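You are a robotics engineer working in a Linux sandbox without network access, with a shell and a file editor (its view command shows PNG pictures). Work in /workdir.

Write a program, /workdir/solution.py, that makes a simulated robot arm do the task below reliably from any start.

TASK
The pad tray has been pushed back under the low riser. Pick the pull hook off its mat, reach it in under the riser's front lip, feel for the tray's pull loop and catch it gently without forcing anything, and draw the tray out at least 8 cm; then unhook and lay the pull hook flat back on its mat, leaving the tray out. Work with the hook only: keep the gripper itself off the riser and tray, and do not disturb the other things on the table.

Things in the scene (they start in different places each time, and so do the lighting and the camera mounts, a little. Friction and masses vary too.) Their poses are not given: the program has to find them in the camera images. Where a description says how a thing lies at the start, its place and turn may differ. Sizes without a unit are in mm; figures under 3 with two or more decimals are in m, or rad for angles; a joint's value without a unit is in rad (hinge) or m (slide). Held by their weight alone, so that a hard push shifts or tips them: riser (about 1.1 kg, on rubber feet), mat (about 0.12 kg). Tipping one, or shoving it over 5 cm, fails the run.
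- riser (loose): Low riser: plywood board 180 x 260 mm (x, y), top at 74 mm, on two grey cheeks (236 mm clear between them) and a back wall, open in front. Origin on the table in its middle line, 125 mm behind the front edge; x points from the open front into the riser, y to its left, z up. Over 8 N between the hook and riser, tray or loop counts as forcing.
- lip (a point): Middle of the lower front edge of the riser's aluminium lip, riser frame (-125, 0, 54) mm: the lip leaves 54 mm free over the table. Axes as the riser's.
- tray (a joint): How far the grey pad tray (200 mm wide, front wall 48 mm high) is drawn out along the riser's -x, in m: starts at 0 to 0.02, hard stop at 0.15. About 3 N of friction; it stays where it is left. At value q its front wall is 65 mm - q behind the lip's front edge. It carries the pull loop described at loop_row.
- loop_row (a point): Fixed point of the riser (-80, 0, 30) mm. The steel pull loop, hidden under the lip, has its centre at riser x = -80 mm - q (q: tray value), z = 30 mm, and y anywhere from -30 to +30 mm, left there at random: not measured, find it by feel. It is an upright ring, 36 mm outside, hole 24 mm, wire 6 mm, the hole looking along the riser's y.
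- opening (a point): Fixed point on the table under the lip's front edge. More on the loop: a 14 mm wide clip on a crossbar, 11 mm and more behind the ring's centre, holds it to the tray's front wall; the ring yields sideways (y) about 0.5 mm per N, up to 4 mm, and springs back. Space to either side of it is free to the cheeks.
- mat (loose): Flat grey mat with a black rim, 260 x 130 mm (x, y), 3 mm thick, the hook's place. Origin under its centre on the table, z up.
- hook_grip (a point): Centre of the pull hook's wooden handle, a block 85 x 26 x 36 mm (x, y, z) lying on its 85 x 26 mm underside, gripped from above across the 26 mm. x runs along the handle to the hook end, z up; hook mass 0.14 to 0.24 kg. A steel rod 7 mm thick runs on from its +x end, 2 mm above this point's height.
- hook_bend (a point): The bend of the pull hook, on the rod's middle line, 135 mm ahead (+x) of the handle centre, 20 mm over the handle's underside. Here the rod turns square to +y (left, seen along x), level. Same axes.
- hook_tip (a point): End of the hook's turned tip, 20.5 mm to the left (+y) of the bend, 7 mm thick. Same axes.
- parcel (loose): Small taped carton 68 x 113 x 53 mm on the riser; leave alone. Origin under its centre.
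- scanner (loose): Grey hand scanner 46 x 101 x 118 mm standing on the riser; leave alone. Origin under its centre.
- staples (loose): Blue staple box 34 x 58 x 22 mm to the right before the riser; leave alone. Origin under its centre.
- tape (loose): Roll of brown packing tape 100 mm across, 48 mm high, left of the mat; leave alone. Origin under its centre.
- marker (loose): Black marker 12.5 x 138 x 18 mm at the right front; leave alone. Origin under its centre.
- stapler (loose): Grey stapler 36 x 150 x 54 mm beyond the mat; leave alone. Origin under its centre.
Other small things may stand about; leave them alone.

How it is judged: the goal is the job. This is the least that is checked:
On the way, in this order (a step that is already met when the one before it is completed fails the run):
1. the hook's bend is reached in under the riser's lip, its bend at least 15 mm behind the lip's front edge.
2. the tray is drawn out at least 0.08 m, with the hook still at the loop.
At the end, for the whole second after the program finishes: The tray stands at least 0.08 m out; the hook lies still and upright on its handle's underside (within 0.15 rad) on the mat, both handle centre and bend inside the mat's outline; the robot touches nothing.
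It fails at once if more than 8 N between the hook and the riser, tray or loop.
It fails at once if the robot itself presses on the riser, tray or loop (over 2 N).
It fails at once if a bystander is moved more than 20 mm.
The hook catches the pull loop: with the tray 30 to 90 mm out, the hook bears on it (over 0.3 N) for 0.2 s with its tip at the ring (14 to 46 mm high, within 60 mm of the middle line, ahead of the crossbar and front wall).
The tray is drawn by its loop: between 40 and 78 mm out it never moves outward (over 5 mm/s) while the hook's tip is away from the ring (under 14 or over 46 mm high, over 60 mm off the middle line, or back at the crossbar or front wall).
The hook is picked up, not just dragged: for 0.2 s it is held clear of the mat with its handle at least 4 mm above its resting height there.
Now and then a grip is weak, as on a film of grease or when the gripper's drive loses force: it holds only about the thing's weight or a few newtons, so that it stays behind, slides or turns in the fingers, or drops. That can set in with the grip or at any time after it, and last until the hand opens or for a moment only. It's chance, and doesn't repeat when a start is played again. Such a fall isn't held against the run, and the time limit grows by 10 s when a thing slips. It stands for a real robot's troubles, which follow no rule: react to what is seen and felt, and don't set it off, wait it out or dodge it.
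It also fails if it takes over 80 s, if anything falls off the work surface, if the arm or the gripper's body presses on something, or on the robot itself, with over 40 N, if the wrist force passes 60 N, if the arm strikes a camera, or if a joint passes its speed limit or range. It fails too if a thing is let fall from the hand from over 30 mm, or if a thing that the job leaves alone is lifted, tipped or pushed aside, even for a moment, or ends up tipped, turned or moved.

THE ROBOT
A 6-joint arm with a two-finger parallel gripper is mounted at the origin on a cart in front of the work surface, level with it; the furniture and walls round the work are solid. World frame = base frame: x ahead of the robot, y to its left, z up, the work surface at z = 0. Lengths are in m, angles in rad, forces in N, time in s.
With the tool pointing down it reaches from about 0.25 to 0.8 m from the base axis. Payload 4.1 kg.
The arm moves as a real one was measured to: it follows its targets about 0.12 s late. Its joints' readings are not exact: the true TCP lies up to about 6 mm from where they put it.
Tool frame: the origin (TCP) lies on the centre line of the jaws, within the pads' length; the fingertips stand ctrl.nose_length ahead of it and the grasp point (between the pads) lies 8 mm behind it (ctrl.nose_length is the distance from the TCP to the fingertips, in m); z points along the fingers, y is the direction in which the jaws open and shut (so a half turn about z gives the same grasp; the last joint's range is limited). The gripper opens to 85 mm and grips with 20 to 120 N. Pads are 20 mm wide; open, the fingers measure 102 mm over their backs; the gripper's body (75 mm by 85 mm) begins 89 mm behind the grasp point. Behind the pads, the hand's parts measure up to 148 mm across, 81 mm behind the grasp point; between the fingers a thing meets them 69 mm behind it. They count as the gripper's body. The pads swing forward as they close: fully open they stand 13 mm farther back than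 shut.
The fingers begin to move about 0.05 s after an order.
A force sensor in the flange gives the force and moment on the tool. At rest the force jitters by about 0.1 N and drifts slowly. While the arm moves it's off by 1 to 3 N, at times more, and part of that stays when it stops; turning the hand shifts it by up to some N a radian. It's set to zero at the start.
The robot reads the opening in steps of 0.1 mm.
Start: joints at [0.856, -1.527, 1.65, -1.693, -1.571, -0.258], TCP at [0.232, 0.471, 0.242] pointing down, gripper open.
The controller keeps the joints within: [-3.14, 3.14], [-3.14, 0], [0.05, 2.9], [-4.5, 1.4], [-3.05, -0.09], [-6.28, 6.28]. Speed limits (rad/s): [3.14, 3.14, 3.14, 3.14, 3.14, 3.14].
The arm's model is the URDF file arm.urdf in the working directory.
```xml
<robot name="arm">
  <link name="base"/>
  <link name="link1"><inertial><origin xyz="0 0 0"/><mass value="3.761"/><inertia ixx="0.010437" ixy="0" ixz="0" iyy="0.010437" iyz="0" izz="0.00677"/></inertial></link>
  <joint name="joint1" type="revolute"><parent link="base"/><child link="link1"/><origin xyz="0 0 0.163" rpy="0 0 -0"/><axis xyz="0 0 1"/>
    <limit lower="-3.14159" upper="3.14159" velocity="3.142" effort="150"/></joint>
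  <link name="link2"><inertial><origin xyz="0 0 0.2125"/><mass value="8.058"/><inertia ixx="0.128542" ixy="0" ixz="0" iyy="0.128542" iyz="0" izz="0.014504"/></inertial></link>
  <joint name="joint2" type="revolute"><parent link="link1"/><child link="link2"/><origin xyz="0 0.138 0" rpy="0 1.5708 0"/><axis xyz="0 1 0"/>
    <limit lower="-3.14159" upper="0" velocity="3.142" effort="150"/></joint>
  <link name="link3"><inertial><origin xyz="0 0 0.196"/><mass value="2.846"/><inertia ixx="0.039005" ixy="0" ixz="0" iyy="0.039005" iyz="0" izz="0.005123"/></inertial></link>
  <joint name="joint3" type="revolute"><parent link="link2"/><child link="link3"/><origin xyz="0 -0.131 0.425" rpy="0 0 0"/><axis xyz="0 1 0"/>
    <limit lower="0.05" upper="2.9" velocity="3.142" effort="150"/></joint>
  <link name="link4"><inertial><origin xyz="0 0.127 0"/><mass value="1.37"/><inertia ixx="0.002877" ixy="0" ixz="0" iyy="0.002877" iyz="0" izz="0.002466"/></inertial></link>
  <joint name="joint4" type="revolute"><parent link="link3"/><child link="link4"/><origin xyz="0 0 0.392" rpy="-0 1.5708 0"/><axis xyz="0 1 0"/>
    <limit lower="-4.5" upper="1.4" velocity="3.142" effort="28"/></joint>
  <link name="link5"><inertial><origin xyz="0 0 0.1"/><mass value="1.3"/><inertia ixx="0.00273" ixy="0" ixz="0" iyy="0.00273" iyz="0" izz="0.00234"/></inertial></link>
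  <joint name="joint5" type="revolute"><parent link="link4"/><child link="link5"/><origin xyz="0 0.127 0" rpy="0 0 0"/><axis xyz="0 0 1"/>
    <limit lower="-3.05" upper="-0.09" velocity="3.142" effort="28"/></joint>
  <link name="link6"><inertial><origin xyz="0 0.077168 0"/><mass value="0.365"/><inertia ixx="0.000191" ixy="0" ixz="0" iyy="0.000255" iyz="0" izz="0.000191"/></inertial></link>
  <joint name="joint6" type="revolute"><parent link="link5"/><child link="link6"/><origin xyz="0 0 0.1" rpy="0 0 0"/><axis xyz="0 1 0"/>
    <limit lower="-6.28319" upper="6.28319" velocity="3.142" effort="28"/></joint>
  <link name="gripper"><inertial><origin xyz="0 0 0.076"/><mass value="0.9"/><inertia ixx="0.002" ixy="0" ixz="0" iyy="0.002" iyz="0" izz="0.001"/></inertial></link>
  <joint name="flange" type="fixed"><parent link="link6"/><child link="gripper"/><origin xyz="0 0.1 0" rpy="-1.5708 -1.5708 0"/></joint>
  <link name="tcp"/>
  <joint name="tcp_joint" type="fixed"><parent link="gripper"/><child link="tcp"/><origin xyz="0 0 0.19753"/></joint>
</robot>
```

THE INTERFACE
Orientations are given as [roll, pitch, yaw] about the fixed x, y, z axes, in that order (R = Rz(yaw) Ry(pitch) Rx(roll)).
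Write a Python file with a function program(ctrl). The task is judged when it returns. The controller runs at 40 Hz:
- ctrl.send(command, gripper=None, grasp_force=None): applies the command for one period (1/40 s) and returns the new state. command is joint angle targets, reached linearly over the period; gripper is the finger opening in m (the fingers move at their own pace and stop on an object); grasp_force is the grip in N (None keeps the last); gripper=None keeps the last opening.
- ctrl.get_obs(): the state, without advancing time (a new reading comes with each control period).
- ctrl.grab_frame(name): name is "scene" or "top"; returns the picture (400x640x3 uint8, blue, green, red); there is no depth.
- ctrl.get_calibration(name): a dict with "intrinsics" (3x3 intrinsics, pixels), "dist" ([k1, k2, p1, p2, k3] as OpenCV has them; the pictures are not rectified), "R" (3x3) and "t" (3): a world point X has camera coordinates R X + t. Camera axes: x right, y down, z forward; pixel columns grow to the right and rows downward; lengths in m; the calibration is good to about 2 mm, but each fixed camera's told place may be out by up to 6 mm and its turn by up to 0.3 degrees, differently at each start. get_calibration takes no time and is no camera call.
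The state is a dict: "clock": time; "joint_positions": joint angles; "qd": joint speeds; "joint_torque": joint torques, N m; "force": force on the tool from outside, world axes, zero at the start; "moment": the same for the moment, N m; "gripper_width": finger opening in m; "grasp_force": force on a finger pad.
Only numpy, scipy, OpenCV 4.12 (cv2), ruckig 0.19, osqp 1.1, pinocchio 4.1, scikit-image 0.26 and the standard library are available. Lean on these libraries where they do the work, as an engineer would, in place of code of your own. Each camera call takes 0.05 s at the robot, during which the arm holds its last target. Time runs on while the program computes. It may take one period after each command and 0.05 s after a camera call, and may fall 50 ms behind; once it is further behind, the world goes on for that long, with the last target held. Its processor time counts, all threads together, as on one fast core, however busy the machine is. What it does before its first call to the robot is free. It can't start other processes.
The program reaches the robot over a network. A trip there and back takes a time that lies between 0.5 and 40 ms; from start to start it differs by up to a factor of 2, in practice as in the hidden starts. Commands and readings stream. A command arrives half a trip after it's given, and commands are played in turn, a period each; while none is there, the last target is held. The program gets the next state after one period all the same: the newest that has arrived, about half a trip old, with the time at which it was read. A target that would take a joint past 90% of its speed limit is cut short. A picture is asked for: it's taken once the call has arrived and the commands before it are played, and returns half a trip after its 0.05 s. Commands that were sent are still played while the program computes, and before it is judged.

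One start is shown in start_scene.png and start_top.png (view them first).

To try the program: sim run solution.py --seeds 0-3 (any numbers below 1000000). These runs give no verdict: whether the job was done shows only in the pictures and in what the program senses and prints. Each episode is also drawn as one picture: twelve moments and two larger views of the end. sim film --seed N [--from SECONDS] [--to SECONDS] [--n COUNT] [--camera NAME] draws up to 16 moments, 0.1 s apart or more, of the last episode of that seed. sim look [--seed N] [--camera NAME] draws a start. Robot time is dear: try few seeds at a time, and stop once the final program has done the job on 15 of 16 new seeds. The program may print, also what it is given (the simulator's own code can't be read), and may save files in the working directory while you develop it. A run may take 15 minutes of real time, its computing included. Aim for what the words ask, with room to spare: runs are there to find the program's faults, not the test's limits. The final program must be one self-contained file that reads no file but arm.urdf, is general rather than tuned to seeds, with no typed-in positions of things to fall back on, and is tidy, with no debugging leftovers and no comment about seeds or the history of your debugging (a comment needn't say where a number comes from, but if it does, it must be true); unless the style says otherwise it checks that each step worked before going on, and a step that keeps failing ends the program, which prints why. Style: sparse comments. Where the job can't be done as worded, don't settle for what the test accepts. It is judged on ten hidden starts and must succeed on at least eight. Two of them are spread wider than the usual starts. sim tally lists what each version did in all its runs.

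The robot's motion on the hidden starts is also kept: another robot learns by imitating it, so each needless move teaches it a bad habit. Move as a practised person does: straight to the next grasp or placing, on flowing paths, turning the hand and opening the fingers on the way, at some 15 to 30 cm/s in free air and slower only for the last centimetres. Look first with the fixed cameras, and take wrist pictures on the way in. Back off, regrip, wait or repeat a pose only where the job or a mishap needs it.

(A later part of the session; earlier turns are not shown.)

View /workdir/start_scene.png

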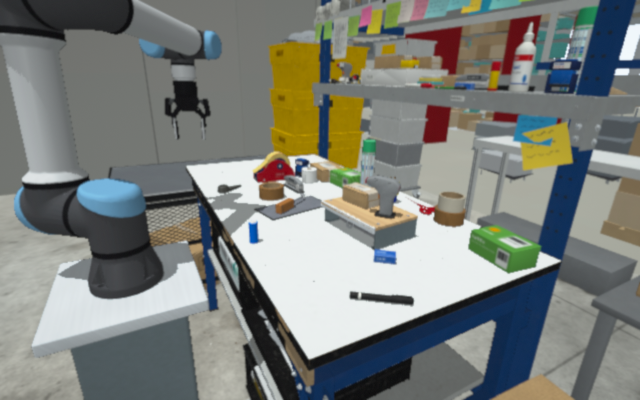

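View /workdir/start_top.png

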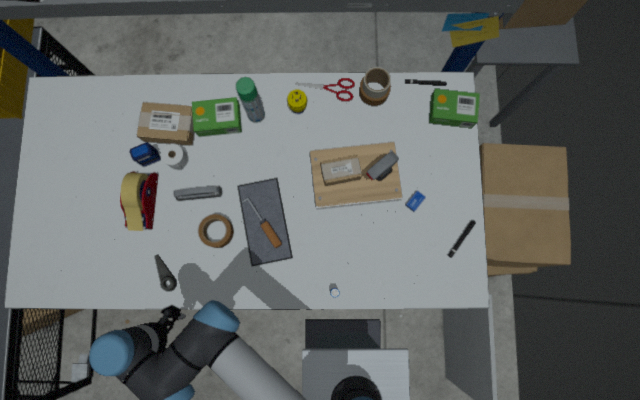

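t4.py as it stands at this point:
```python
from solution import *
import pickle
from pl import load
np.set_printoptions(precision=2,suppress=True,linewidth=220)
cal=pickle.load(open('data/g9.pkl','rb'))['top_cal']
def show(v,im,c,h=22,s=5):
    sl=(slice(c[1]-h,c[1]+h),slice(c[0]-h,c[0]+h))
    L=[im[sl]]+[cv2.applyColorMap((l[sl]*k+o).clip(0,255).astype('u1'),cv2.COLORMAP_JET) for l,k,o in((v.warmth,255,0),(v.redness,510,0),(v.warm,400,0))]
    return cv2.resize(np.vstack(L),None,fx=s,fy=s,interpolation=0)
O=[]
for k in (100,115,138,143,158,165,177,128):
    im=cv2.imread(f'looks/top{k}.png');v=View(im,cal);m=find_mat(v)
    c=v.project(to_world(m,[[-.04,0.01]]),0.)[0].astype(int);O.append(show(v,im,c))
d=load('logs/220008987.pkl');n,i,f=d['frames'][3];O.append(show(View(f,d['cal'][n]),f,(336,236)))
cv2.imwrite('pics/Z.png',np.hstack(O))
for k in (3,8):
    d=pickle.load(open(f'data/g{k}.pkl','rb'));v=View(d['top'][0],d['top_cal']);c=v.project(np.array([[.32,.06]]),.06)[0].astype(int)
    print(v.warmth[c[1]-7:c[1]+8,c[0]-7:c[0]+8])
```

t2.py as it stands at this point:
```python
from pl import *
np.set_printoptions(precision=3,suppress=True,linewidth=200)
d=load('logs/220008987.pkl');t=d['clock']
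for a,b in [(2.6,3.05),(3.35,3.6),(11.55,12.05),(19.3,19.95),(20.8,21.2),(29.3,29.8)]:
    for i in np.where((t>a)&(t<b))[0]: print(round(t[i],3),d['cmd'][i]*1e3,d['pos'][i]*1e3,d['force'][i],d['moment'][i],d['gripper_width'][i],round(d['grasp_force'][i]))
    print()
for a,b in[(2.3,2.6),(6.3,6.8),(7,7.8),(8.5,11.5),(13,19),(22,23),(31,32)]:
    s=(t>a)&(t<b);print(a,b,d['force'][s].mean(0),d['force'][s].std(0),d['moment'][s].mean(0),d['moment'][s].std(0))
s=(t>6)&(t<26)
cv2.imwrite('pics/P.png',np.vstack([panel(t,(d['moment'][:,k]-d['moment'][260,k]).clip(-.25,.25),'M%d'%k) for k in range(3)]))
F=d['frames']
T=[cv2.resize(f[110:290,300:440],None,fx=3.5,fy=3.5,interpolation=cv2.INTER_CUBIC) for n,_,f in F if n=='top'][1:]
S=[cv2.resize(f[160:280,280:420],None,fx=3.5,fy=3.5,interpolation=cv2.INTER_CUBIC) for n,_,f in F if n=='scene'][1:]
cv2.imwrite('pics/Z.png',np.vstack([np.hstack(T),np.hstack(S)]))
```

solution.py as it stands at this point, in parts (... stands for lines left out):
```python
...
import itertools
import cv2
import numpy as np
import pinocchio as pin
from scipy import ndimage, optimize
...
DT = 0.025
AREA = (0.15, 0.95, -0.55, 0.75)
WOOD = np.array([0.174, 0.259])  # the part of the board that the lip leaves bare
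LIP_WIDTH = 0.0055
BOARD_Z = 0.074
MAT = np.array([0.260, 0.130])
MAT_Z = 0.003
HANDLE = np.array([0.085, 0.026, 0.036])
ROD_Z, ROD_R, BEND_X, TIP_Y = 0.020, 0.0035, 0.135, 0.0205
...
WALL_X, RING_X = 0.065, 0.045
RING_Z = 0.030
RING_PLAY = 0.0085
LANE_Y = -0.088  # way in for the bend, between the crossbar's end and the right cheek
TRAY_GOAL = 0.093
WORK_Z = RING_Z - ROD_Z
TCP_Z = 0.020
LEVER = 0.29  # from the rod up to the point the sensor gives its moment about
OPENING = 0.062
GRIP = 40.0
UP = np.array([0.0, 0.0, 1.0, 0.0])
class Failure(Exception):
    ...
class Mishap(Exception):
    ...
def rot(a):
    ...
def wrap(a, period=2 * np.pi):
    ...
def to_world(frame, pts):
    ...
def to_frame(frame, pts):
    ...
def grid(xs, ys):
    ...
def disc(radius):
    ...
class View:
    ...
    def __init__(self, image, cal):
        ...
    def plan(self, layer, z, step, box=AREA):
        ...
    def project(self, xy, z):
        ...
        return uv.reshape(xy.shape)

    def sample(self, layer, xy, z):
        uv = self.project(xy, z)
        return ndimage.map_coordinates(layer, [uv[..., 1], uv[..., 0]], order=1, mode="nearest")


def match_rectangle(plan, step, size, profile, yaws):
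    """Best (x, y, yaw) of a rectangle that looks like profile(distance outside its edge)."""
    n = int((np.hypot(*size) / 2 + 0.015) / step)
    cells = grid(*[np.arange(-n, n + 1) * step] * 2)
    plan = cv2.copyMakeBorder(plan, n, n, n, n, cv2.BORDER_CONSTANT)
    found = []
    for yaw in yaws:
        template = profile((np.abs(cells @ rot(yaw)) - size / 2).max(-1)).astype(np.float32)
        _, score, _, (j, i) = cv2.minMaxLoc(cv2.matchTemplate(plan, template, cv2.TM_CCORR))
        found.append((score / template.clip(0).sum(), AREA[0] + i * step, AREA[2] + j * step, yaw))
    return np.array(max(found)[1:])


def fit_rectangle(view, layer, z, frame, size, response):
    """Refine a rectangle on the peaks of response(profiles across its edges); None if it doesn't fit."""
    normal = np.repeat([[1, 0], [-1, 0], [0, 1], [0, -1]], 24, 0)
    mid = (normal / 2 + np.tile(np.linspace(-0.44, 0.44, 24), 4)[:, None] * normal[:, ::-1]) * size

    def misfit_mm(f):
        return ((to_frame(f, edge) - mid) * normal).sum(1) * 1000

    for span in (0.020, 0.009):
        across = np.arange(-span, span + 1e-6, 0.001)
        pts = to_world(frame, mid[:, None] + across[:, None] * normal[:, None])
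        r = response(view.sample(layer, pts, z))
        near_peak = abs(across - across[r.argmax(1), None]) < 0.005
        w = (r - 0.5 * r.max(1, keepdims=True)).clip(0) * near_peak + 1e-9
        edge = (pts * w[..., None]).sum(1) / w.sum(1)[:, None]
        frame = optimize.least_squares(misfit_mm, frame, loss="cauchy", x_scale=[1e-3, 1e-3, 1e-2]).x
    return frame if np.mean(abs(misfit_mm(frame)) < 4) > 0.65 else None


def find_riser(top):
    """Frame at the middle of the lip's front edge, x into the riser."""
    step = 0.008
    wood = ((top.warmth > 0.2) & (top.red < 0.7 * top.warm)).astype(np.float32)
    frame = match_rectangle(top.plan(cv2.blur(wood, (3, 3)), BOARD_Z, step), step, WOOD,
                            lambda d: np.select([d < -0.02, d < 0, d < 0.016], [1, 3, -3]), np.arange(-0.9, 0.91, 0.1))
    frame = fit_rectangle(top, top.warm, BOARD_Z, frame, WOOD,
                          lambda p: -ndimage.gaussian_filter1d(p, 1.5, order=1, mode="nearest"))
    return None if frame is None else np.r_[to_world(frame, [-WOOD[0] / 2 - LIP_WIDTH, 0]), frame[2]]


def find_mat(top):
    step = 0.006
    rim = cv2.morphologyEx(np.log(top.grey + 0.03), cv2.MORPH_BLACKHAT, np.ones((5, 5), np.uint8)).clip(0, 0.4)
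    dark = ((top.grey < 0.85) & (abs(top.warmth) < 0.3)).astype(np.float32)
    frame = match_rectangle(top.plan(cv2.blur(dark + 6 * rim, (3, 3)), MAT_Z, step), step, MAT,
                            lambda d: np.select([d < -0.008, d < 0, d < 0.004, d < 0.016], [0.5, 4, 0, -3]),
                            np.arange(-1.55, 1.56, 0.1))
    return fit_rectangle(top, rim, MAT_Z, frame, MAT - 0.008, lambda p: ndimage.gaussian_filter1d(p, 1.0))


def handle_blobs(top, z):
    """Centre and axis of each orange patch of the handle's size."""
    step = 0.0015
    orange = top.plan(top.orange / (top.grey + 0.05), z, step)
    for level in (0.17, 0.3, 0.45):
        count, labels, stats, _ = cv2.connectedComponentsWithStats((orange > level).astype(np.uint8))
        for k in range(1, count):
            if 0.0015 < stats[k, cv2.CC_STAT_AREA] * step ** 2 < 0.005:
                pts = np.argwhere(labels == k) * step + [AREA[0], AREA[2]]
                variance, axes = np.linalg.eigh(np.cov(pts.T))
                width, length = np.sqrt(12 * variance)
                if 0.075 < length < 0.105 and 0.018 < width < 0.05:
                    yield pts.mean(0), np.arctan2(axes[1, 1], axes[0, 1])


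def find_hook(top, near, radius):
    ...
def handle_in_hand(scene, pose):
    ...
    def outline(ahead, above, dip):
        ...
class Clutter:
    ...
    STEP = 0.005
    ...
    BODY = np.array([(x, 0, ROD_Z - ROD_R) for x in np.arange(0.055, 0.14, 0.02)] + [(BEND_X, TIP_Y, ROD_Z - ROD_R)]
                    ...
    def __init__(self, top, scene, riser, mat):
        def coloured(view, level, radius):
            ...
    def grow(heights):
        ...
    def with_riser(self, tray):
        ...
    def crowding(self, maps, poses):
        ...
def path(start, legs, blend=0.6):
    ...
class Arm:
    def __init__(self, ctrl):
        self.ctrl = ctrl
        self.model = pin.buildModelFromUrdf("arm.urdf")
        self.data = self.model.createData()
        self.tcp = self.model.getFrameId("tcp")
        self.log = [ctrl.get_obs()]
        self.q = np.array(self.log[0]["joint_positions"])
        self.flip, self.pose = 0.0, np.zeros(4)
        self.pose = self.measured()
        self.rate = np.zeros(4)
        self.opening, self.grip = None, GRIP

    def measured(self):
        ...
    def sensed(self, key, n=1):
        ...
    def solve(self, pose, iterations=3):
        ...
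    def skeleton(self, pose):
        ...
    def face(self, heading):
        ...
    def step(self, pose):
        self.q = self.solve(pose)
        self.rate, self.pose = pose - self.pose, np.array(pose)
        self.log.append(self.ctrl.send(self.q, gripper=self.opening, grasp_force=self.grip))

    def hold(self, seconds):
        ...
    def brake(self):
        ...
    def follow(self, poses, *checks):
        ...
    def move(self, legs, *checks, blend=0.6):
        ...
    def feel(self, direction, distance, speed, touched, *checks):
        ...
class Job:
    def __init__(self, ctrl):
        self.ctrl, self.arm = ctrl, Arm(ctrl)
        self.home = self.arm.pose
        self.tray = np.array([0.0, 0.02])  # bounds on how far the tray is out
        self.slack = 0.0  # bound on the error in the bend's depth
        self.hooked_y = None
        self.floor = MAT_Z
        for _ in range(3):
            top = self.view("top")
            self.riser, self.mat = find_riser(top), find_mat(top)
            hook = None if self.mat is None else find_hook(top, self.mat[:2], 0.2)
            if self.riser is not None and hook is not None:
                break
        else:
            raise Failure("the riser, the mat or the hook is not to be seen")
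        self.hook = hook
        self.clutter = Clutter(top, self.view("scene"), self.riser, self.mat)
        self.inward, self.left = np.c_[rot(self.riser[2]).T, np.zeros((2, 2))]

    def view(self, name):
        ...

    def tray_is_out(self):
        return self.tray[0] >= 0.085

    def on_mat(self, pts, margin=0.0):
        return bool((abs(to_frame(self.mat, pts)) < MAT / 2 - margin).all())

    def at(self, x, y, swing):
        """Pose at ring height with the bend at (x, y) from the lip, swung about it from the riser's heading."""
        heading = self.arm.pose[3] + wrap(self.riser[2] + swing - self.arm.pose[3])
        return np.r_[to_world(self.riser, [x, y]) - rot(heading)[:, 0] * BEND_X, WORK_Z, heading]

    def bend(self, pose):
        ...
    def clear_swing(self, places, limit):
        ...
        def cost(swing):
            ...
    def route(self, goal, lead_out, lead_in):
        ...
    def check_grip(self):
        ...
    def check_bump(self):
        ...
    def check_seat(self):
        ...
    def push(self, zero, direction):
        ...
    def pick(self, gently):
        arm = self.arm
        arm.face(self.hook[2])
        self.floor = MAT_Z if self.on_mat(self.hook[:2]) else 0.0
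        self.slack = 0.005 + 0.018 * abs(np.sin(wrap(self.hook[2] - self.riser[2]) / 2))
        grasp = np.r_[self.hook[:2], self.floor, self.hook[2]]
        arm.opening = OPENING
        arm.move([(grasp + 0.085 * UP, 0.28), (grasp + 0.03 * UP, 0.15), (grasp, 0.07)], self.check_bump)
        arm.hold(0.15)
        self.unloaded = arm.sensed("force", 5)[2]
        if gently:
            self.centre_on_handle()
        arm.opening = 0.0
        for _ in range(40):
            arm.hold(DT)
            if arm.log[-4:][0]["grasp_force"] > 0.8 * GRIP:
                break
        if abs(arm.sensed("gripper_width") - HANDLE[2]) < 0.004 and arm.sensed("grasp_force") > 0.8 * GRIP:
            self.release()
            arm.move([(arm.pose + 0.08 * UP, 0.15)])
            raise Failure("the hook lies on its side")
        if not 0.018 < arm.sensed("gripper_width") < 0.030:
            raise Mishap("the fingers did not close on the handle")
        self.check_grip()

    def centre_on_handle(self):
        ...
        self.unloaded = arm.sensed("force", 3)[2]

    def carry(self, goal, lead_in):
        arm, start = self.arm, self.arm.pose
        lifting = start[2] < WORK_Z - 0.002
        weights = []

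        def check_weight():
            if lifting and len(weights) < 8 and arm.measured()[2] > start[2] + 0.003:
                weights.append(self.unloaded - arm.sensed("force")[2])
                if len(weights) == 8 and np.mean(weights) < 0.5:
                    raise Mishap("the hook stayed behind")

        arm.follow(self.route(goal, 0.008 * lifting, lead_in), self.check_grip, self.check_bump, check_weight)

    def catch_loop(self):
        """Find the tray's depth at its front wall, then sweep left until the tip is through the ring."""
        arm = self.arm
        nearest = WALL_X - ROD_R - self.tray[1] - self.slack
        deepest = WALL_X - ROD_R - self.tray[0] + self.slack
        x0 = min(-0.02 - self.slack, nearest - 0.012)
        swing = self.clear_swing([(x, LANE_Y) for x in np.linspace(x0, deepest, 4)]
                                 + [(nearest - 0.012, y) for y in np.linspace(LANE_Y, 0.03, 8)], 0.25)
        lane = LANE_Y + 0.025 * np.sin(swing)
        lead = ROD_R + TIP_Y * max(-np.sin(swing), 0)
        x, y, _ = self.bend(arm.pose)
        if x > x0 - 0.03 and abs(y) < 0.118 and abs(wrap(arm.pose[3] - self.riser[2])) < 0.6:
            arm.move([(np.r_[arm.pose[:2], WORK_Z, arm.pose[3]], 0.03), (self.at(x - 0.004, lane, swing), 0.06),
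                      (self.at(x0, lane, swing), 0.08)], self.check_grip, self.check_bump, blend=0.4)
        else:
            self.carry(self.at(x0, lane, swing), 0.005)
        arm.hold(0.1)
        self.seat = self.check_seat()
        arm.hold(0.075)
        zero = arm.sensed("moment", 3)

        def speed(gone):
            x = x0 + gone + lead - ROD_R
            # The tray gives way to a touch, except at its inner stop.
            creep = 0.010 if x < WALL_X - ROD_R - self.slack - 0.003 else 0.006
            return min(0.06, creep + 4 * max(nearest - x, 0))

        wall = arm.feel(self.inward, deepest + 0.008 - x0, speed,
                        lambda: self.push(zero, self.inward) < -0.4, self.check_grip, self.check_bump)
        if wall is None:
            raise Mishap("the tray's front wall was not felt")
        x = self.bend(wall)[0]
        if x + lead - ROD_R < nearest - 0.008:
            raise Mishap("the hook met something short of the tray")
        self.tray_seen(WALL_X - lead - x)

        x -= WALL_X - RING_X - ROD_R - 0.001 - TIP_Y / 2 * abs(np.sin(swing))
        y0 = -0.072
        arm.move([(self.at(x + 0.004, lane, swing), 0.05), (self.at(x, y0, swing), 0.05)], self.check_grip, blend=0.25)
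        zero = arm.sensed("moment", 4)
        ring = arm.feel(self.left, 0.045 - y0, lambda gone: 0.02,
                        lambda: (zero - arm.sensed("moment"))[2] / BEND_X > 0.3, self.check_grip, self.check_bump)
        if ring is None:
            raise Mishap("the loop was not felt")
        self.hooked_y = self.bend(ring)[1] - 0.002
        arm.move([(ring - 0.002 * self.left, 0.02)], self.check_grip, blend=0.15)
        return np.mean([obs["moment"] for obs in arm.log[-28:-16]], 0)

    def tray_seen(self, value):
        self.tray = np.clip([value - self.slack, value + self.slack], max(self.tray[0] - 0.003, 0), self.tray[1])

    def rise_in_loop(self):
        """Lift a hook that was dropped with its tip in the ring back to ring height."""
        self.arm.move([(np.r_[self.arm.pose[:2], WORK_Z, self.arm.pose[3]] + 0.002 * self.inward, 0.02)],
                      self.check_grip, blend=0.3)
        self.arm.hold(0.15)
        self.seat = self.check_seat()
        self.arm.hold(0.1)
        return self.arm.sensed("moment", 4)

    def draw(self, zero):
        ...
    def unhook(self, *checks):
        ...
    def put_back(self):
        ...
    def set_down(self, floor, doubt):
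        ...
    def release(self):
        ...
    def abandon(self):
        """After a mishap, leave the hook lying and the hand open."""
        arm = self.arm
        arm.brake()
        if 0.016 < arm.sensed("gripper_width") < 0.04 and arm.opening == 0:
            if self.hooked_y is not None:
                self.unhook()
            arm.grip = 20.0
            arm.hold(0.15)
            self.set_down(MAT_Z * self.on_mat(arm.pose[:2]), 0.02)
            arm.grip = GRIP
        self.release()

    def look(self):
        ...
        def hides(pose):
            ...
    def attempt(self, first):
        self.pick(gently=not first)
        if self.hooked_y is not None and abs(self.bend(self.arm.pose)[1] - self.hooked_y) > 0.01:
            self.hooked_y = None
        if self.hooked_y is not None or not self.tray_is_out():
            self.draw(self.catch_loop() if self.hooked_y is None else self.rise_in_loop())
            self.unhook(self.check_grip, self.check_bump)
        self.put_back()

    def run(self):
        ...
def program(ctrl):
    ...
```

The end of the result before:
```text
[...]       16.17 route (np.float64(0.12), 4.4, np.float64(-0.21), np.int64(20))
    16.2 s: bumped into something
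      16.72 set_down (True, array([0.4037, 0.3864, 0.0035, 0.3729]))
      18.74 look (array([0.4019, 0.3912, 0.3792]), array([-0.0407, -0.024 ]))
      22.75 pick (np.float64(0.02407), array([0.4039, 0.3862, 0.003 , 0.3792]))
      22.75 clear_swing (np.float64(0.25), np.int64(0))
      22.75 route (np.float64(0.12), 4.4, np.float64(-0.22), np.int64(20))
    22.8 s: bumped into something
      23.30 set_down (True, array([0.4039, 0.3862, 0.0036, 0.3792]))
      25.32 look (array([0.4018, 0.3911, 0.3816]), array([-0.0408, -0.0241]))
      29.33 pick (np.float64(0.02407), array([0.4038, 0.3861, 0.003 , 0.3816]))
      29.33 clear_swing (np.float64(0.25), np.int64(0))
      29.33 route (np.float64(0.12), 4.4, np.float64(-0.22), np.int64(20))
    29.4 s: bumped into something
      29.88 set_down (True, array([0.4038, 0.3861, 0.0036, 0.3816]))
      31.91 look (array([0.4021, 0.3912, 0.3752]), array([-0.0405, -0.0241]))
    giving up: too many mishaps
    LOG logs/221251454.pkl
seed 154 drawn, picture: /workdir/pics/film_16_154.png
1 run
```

```bash
cd /workdir; cat > ed.py <<'E'
s=open('solution.py').read()
def rep(a,b):
    global s
    assert s.count(a)==1,(s.count(a),a)
    s=s.replace(a,b)
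def between(a,b,new):
    global s
    i=s.index(a);j=s.index(b,i);s=s[:i]+new+s[j:]
def save(): open('solution.py','w').write(s)
E
python3 - <<'E'
from ed import *
between("def match_rectangle","def fit_rectangle",'''def match_rectangle(plan, step, size, profile, yaws):
    """The likeliest few (x, y, yaw) of a rectangle that looks like profile(distance outside its edge)."""
    n = int((np.hypot(*size) / 2 + 0.015) / step)
    cells = grid(*[np.arange(-n, n + 1) * step] * 2)
    plan = cv2.copyMakeBorder(plan, n, n, n, n, cv2.BORDER_REPLICATE)
    templates = [profile((np.abs(cells @ rot(yaw)) - size / 2).max(-1)).astype(np.float32) for yaw in yaws]
    scores = np.array([cv2.matchTemplate(plan, t, cv2.TM_CCORR) / t.clip(0).sum() for t in templates])
    for _ in range(4):
        k, i, j = np.unravel_index(scores.argmax(), scores.shape)
        yield np.array([AREA[0] + i * step, AREA[2] + j * step, yaws[k]])
        scores[:, max(i - 4, 0):i + 5, max(j - 4, 0):j + 5] = -np.inf


''')
rep("""    return frame if np.mean(abs(misfit_mm(frame)) < 4) > 0.65 else None""",
"""    support = ((abs(misfit_mm(frame)) < 4) & (r.max(1) > 0.2 * np.median(r.max(1)))).reshape(4, -1).mean(1)
    return frame if support.min() > 0.4 and support.mean() > 0.75 else None""")
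between("    frame = match_rectangle(top.plan(cv2.blur(wood","def find_mat",'''    for guess in match_rectangle(top.plan(cv2.blur(wood, (3, 3)), BOARD_Z, step), step, WOOD,
                                 lambda d: np.select([d < -0.02, d < 0, d < 0.016], [1, 3, -4]),
                                 np.arange(-0.9, 0.91, 0.1)):
        frame = fit_rectangle(top, top.warm, BOARD_Z, guess, WOOD,
                              lambda p: -ndimage.gaussian_filter1d(p, 1.5, order=1, mode="nearest"))
        if frame is not None:
            return np.r_[to_world(frame, [-WOOD[0] / 2 - LIP_WIDTH, 0]), frame[2]]
    return None


''')
between("    frame = match_rectangle(top.plan(cv2.blur(dark","def handle_blobs",'''    for guess in match_rectangle(top.plan(cv2.blur(dark + 6 * rim, (3, 3)), MAT_Z, step), step, MAT,
                                 lambda d: np.select([d < -0.008, d < 0, d < 0.004, d < 0.016], [0.5, 4, 0, -3]),
                                 np.arange(-1.55, 1.56, 0.1)):
        frame = fit_rectangle(top, rim, MAT_Z, guess, MAT - 0.008, lambda p: ndimage.gaussian_filter1d(p, 1.0))
        if frame is not None:
            return frame
    return None


''')
between("        def check_weight():","    def catch_loop",'''        def check_load():
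            if not lifting or len(weights) == 8:
                self.check_bump()
            elif arm.measured()[2] > start[2] + 0.003:
                weights.append(self.unloaded - arm.sensed("force")[2])
                if len(weights) == 8 and np.mean(weights) < 0.5:
                    raise Mishap("the hook stayed behind")

        arm.follow(self.route(goal, 0.008 * lifting, lead_in), self.check_grip, check_load)

    def rise(self):
        """Lift a hook that was taken up at the riser to ring height."""
        self.arm.move([(np.r_[self.arm.pose[:2], WORK_Z, self.arm.pose[3]], 0.025)], self.check_grip, blend=0.3)
        self.arm.hold(0.15)

''')
rep("""            arm.move([(np.r_[arm.pose[:2], WORK_Z, arm.pose[3]], 0.03), (self.at(x - 0.004, lane, swing), 0.06),
                      (self.at(x0, lane, swing), 0.08)], self.check_grip, self.check_bump, blend=0.4)
""","""            self.rise()
            arm.move([(self.at(x, lane, swing), 0.06), (self.at(x0, lane, swing), 0.08)],
                     self.check_grip, self.check_bump, blend=0.4)
""")
between("    def rise_in_loop","        self.seat = self.check_seat()\n        self.arm.hold(0.1)",'''    def resume_in_loop(self):
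        self.rise()
''')
rep("self.rise_in_loop()","self.resume_in_loop()")
rep("""            arm.grip = 20.0
            arm.hold(0.15)
            self.set_down(MAT_Z * self.on_mat(arm.pose[:2]), 0.02)
            arm.grip = GRIP
""","""            floor = MAT_Z * self.on_mat(arm.pose[:2])
            if arm.pose[2] > floor + 0.002:
                arm.hold(0.1)
                self.set_down(floor, 0.02)
""")
rep("""        self.opening, self.grip = None, GRIP""","        self.opening = None")
rep("grasp_force=self.grip","grasp_force=GRIP")
rep("        self.floor = MAT_Z\n","")
rep("""        self.floor = MAT_Z if self.on_mat(self.hook[:2]) else 0.0\n""","")
rep("np.r_[self.hook[:2], self.floor, self.hook[2]]","np.r_[self.hook[:2], self.floor(self.hook), self.hook[2]]")
rep("floor = MAT_Z * self.on_mat(arm.pose[:2])","floor = self.floor(arm.pose)")
rep("    def at(self, x, y, swing):","""    def floor(self, pose):
        return MAT_Z if self.on_mat(pose[:2], -0.01) else 0.0

    def at(self, x, y, swing):""")
save()
E
python3 t3.py | head -8;  cat solution.py log.py > dev.py; for s in 169 154; do sim run dev.py --seeds $s-$s; done
```

```text
101 None [ 0.525  0.335 -0.129] [ 0.493  0.356 -0.288]
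104 None [ 0.443  0.433 -0.071] [0.379 0.428 0.475]
109 [ 0.594  0.018 -0.095] None [ 0.383  0.276 -0.394]
111 None [0.492 0.284 0.276] [ 0.419  0.28  -0.151]
116 [ 0.55  -0.075  0.07 ] None [0.422 0.309 0.295]
121 None [ 0.549  0.282 -0.09 ] [0.51  0.274 0.38 ]
127 None [0.464 0.432 0.166] [ 0.507  0.411 -3.127]
140 None [ 0.552  0.239 -0.202] [ 0.48   0.267 -0.705]
seed 169: ran (1.86 s, 0.25 s of it while the program computed)
  peaks (forces smoothed over 0.04 s; joint_speed as a share of its limit): {'wrist_N': 0.02, 'joint_speed': 0.0}
  printed:
    giving up: the riser, the mat or the hook is not to be seen
    LOG logs/221321305.pkl
1 run
seed 154: ran (33.35 s, 0.07 s of it while the program computed)
  peaks (forces smoothed over 0.04 s; joint_speed as a share of its limit): {'wrist_N': 11.73, 'joint_speed': 0.29}
  printed:
      0.00 __init__ (array([ 0.5419,  0.1315, -0.0862]), array([0.4361, 0.4237, 0.2261]), array([0.4034, 0.3865, 0.3875]))
      2.99 pick (np.float64(0.02407), array([0.4034, 0.3865, 0.003 , 0.3875]))
      2.99 clear_swing (np.float64(0.25), np.int64(0))
      2.99 route (np.float64(0.12), 4.4, np.float64(-0.22), np.int64(20))
      seat [ 0.0075 -0.0038 -0.0094]
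      10.76 tray_seen (np.float64(0.0143), array([0.0051, 0.02  ]))
      15.11 catch_loop [ 0.0342 -0.0093  0.25  ]
      15.11 clear_swing (np.float64(-0.2), np.int64(0))
      15.83 tray_seen (np.float64(0.0131), array([0.0039, 0.02  ]))
      seat [ 0.009  -0.0054  0.0033]
      17.48 draw [0.0908 0.1091]
    17.8 s: bumped into something
      20.34 set_down (True, array([ 0.3503,  0.1348, -0.0003, -0.2862]))
      22.24 look (array([ 0.3485,  0.1349, -0.3036]), array([-0.1501, -0.2618]))
      25.85 pick (np.float64(0.02407), array([ 0.3485,  0.1349,  0.    , -0.3036]))
      25.85 route (np.float64(0.07), 3.35, np.float64(0.53), np.int64(640))
      29.85 set_down (True, array([0.3911, 0.4134, 0.0047, 0.2261]))
      31.88 look (array([0.3912, 0.4172, 0.2197]), array([-0.0453,  0.0036]))
    done: tray 91 to 109 mm out, hook on its mat
    LOG logs/221369142.pkl
seed 154 drawn, picture: /workdir/pics/film_18_154.png
1 run
```

```bash
cd /workdir; python3 pl.py logs/221369142.pkl 14 21; cat > t5.py <<'E'
import solution as S,pickle,numpy as np,cv2
from solution import *
np.set_printoptions(precision=3,suppress=True,linewidth=200)
d=pickle.load(open('logs/221321305.pkl','rb'));v=View(d['frames'][0][2],d['cal']['top'])
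src=open('solution.py').read().replace("    return frame if support","    print(frame,support,np.median(misfit_mm(frame).reshape(4,-1),1))\n    return frame if support")
G={};exec(src,G)
G['find_riser'](v);G['find_mat'](v)
cal=pickle.load(open('data/g9.pkl','rb'))['top_cal']
for k in (101,104,111,150):
    print(k);G['find_riser'](View(cv2.imread(f'looks/top{k}.png'),cal))
for k in (109,116):
    print(k);G['find_mat'](View(cv2.imread(f'looks/top{k}.png'),cal))
a=v.plan(d['frames'][0][2],.074,.002)[::-1,::-1];b=(v.plan(v.warmth,.074,.002)*300).clip(0,255).astype('u1')[::-1,::-1]
cv2.imwrite('pics/Z.png',np.hstack([a,cv2.applyColorMap(b,2)]))
E
python3 t5.py
```

View /workdir/pics/P.png

View /workdir/pics/Z.png

View /workdir/pics/film_18_154.png

```text
[ 0.674 -0.513 -0.051] [1.    0.042 0.792 0.375] [-0.28  -0.662  2.224  4.157]
[ 0.672 -0.548 -0.056] [0.917 0.917 0.5   0.333] [-0.265 -0.353  0.328 -0.019]
[ 0.462 -0.509  0.008] [0.    0.542 1.    0.625] [ 6.416 -0.075 -0.152 -1.306]
[ 0.676 -0.467 -0.045] [0.875 0.833 0.542 0.458] [-0.41  -0.992 -1.022  0.721]
[0.461 0.426 0.13 ] [0.958 1.    1.    1.   ] [-0.07  -0.002  0.118  0.092]
101
[ 0.639 -0.516 -0.102] [1.    0.    0.958 1.   ] [-0.41  -2.876  0.912  0.439]
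[ 0.724 -0.042 -0.023] [1.    0.042 1.    0.792] [-0.246 -4.242 -0.408 -3.016]
[ 0.443 -0.5   -0.097] [1.    0.    0.875 0.458] [ 0.075  2.321 -1.384 -4.213]
[ 0.659 -0.481 -0.098] [0.5   0.958 0.5   0.375] [-0.436 -0.06   1.312 -3.428]
104
[ 0.691 -0.554 -0.015] [0.5   0.5   1.    0.083] [-3.898 -4.296  0.068  1.8  ]
[ 0.69  -0.005 -0.129] [1. 1. 0. 1.] [0.873 1.725 4.965 0.25 ]
[ 0.455 -0.547 -0.027] [0.458 0.708 1.    0.292] [-0.233 -0.757  0.021  5.615]
[ 0.698 -0.506 -0.058] [0.083 0.958 0.5   0.583] [-7.41  -0.299  1.668  1.707]
111
[ 0.683 -0.555 -0.005] [0.458 0.458 1.    0.   ] [-4.511 -4.275  0.075  0.768]
[ 0.689 -0.111  0.042] [0.958 1.    1.    0.   ] [3.235 0.445 0.112 6.417]
[ 0.452 -0.551 -0.008] [0.042 0.542 1.    0.167] [0.343 0.043 0.198 6.976]
[ 0.682 -0.512  0.017] [0.5   0.417 0.458 0.417] [-3.336 -4.523  0.02  -0.442]
150
[ 0.671 -0.541 -0.011] [0.375 0.417 1.    0.125] [-5.164 -5.441  0.333  3.221]
[ 0.444 -0.533 -0.032] [0.    0.542 1.    0.292] [1.329 0.094 0.384 6.162]
[ 0.668 -0.499 -0.066] [0.917 0.292 0.333 0.542] [ 0.09  -6.385 -1.18   1.054]
[ 0.465 -0.534 -0.053] [0.917 0.    1.    0.167] [-0.221 -8.598  0.331  5.422]
109
[ 0.408  0.247 -0.035] [1.    0.292 1.    1.   ] [0.229 4.157 1.531 0.927]
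[ 0.384  0.248 -0.049] [0.25  0.667 1.    0.958] [-0.447 -0.168  1.597  1.175]
[ 0.141  0.62  -0.014] [0.708 0.417 0.625 0.417] [ 0.981  2.47  -0.098  0.31 ]
[ 0.438  0.245 -0.039] [0.    0.417 0.917 0.917] [-1.429 -0.231  1.443  0.91 ]
116
[ 0.488  0.292 -0.028] [1.    0.    0.958 1.   ] [0.234 4.626 2.207 0.627]
[ 0.456  0.293 -0.023] [0.458 0.208 0.958 1.   ] [-0.712  0.25   1.933  0.538]
[ 0.516  0.292 -0.015] [0.    0.25  0.917 0.917] [ 0.778 -0.507  1.424  1.129]
[ 0.422  0.294 -0.031] [0.583 0.333 0.917 0.958] [-0.169 -3.054  1.8    0.591]
```

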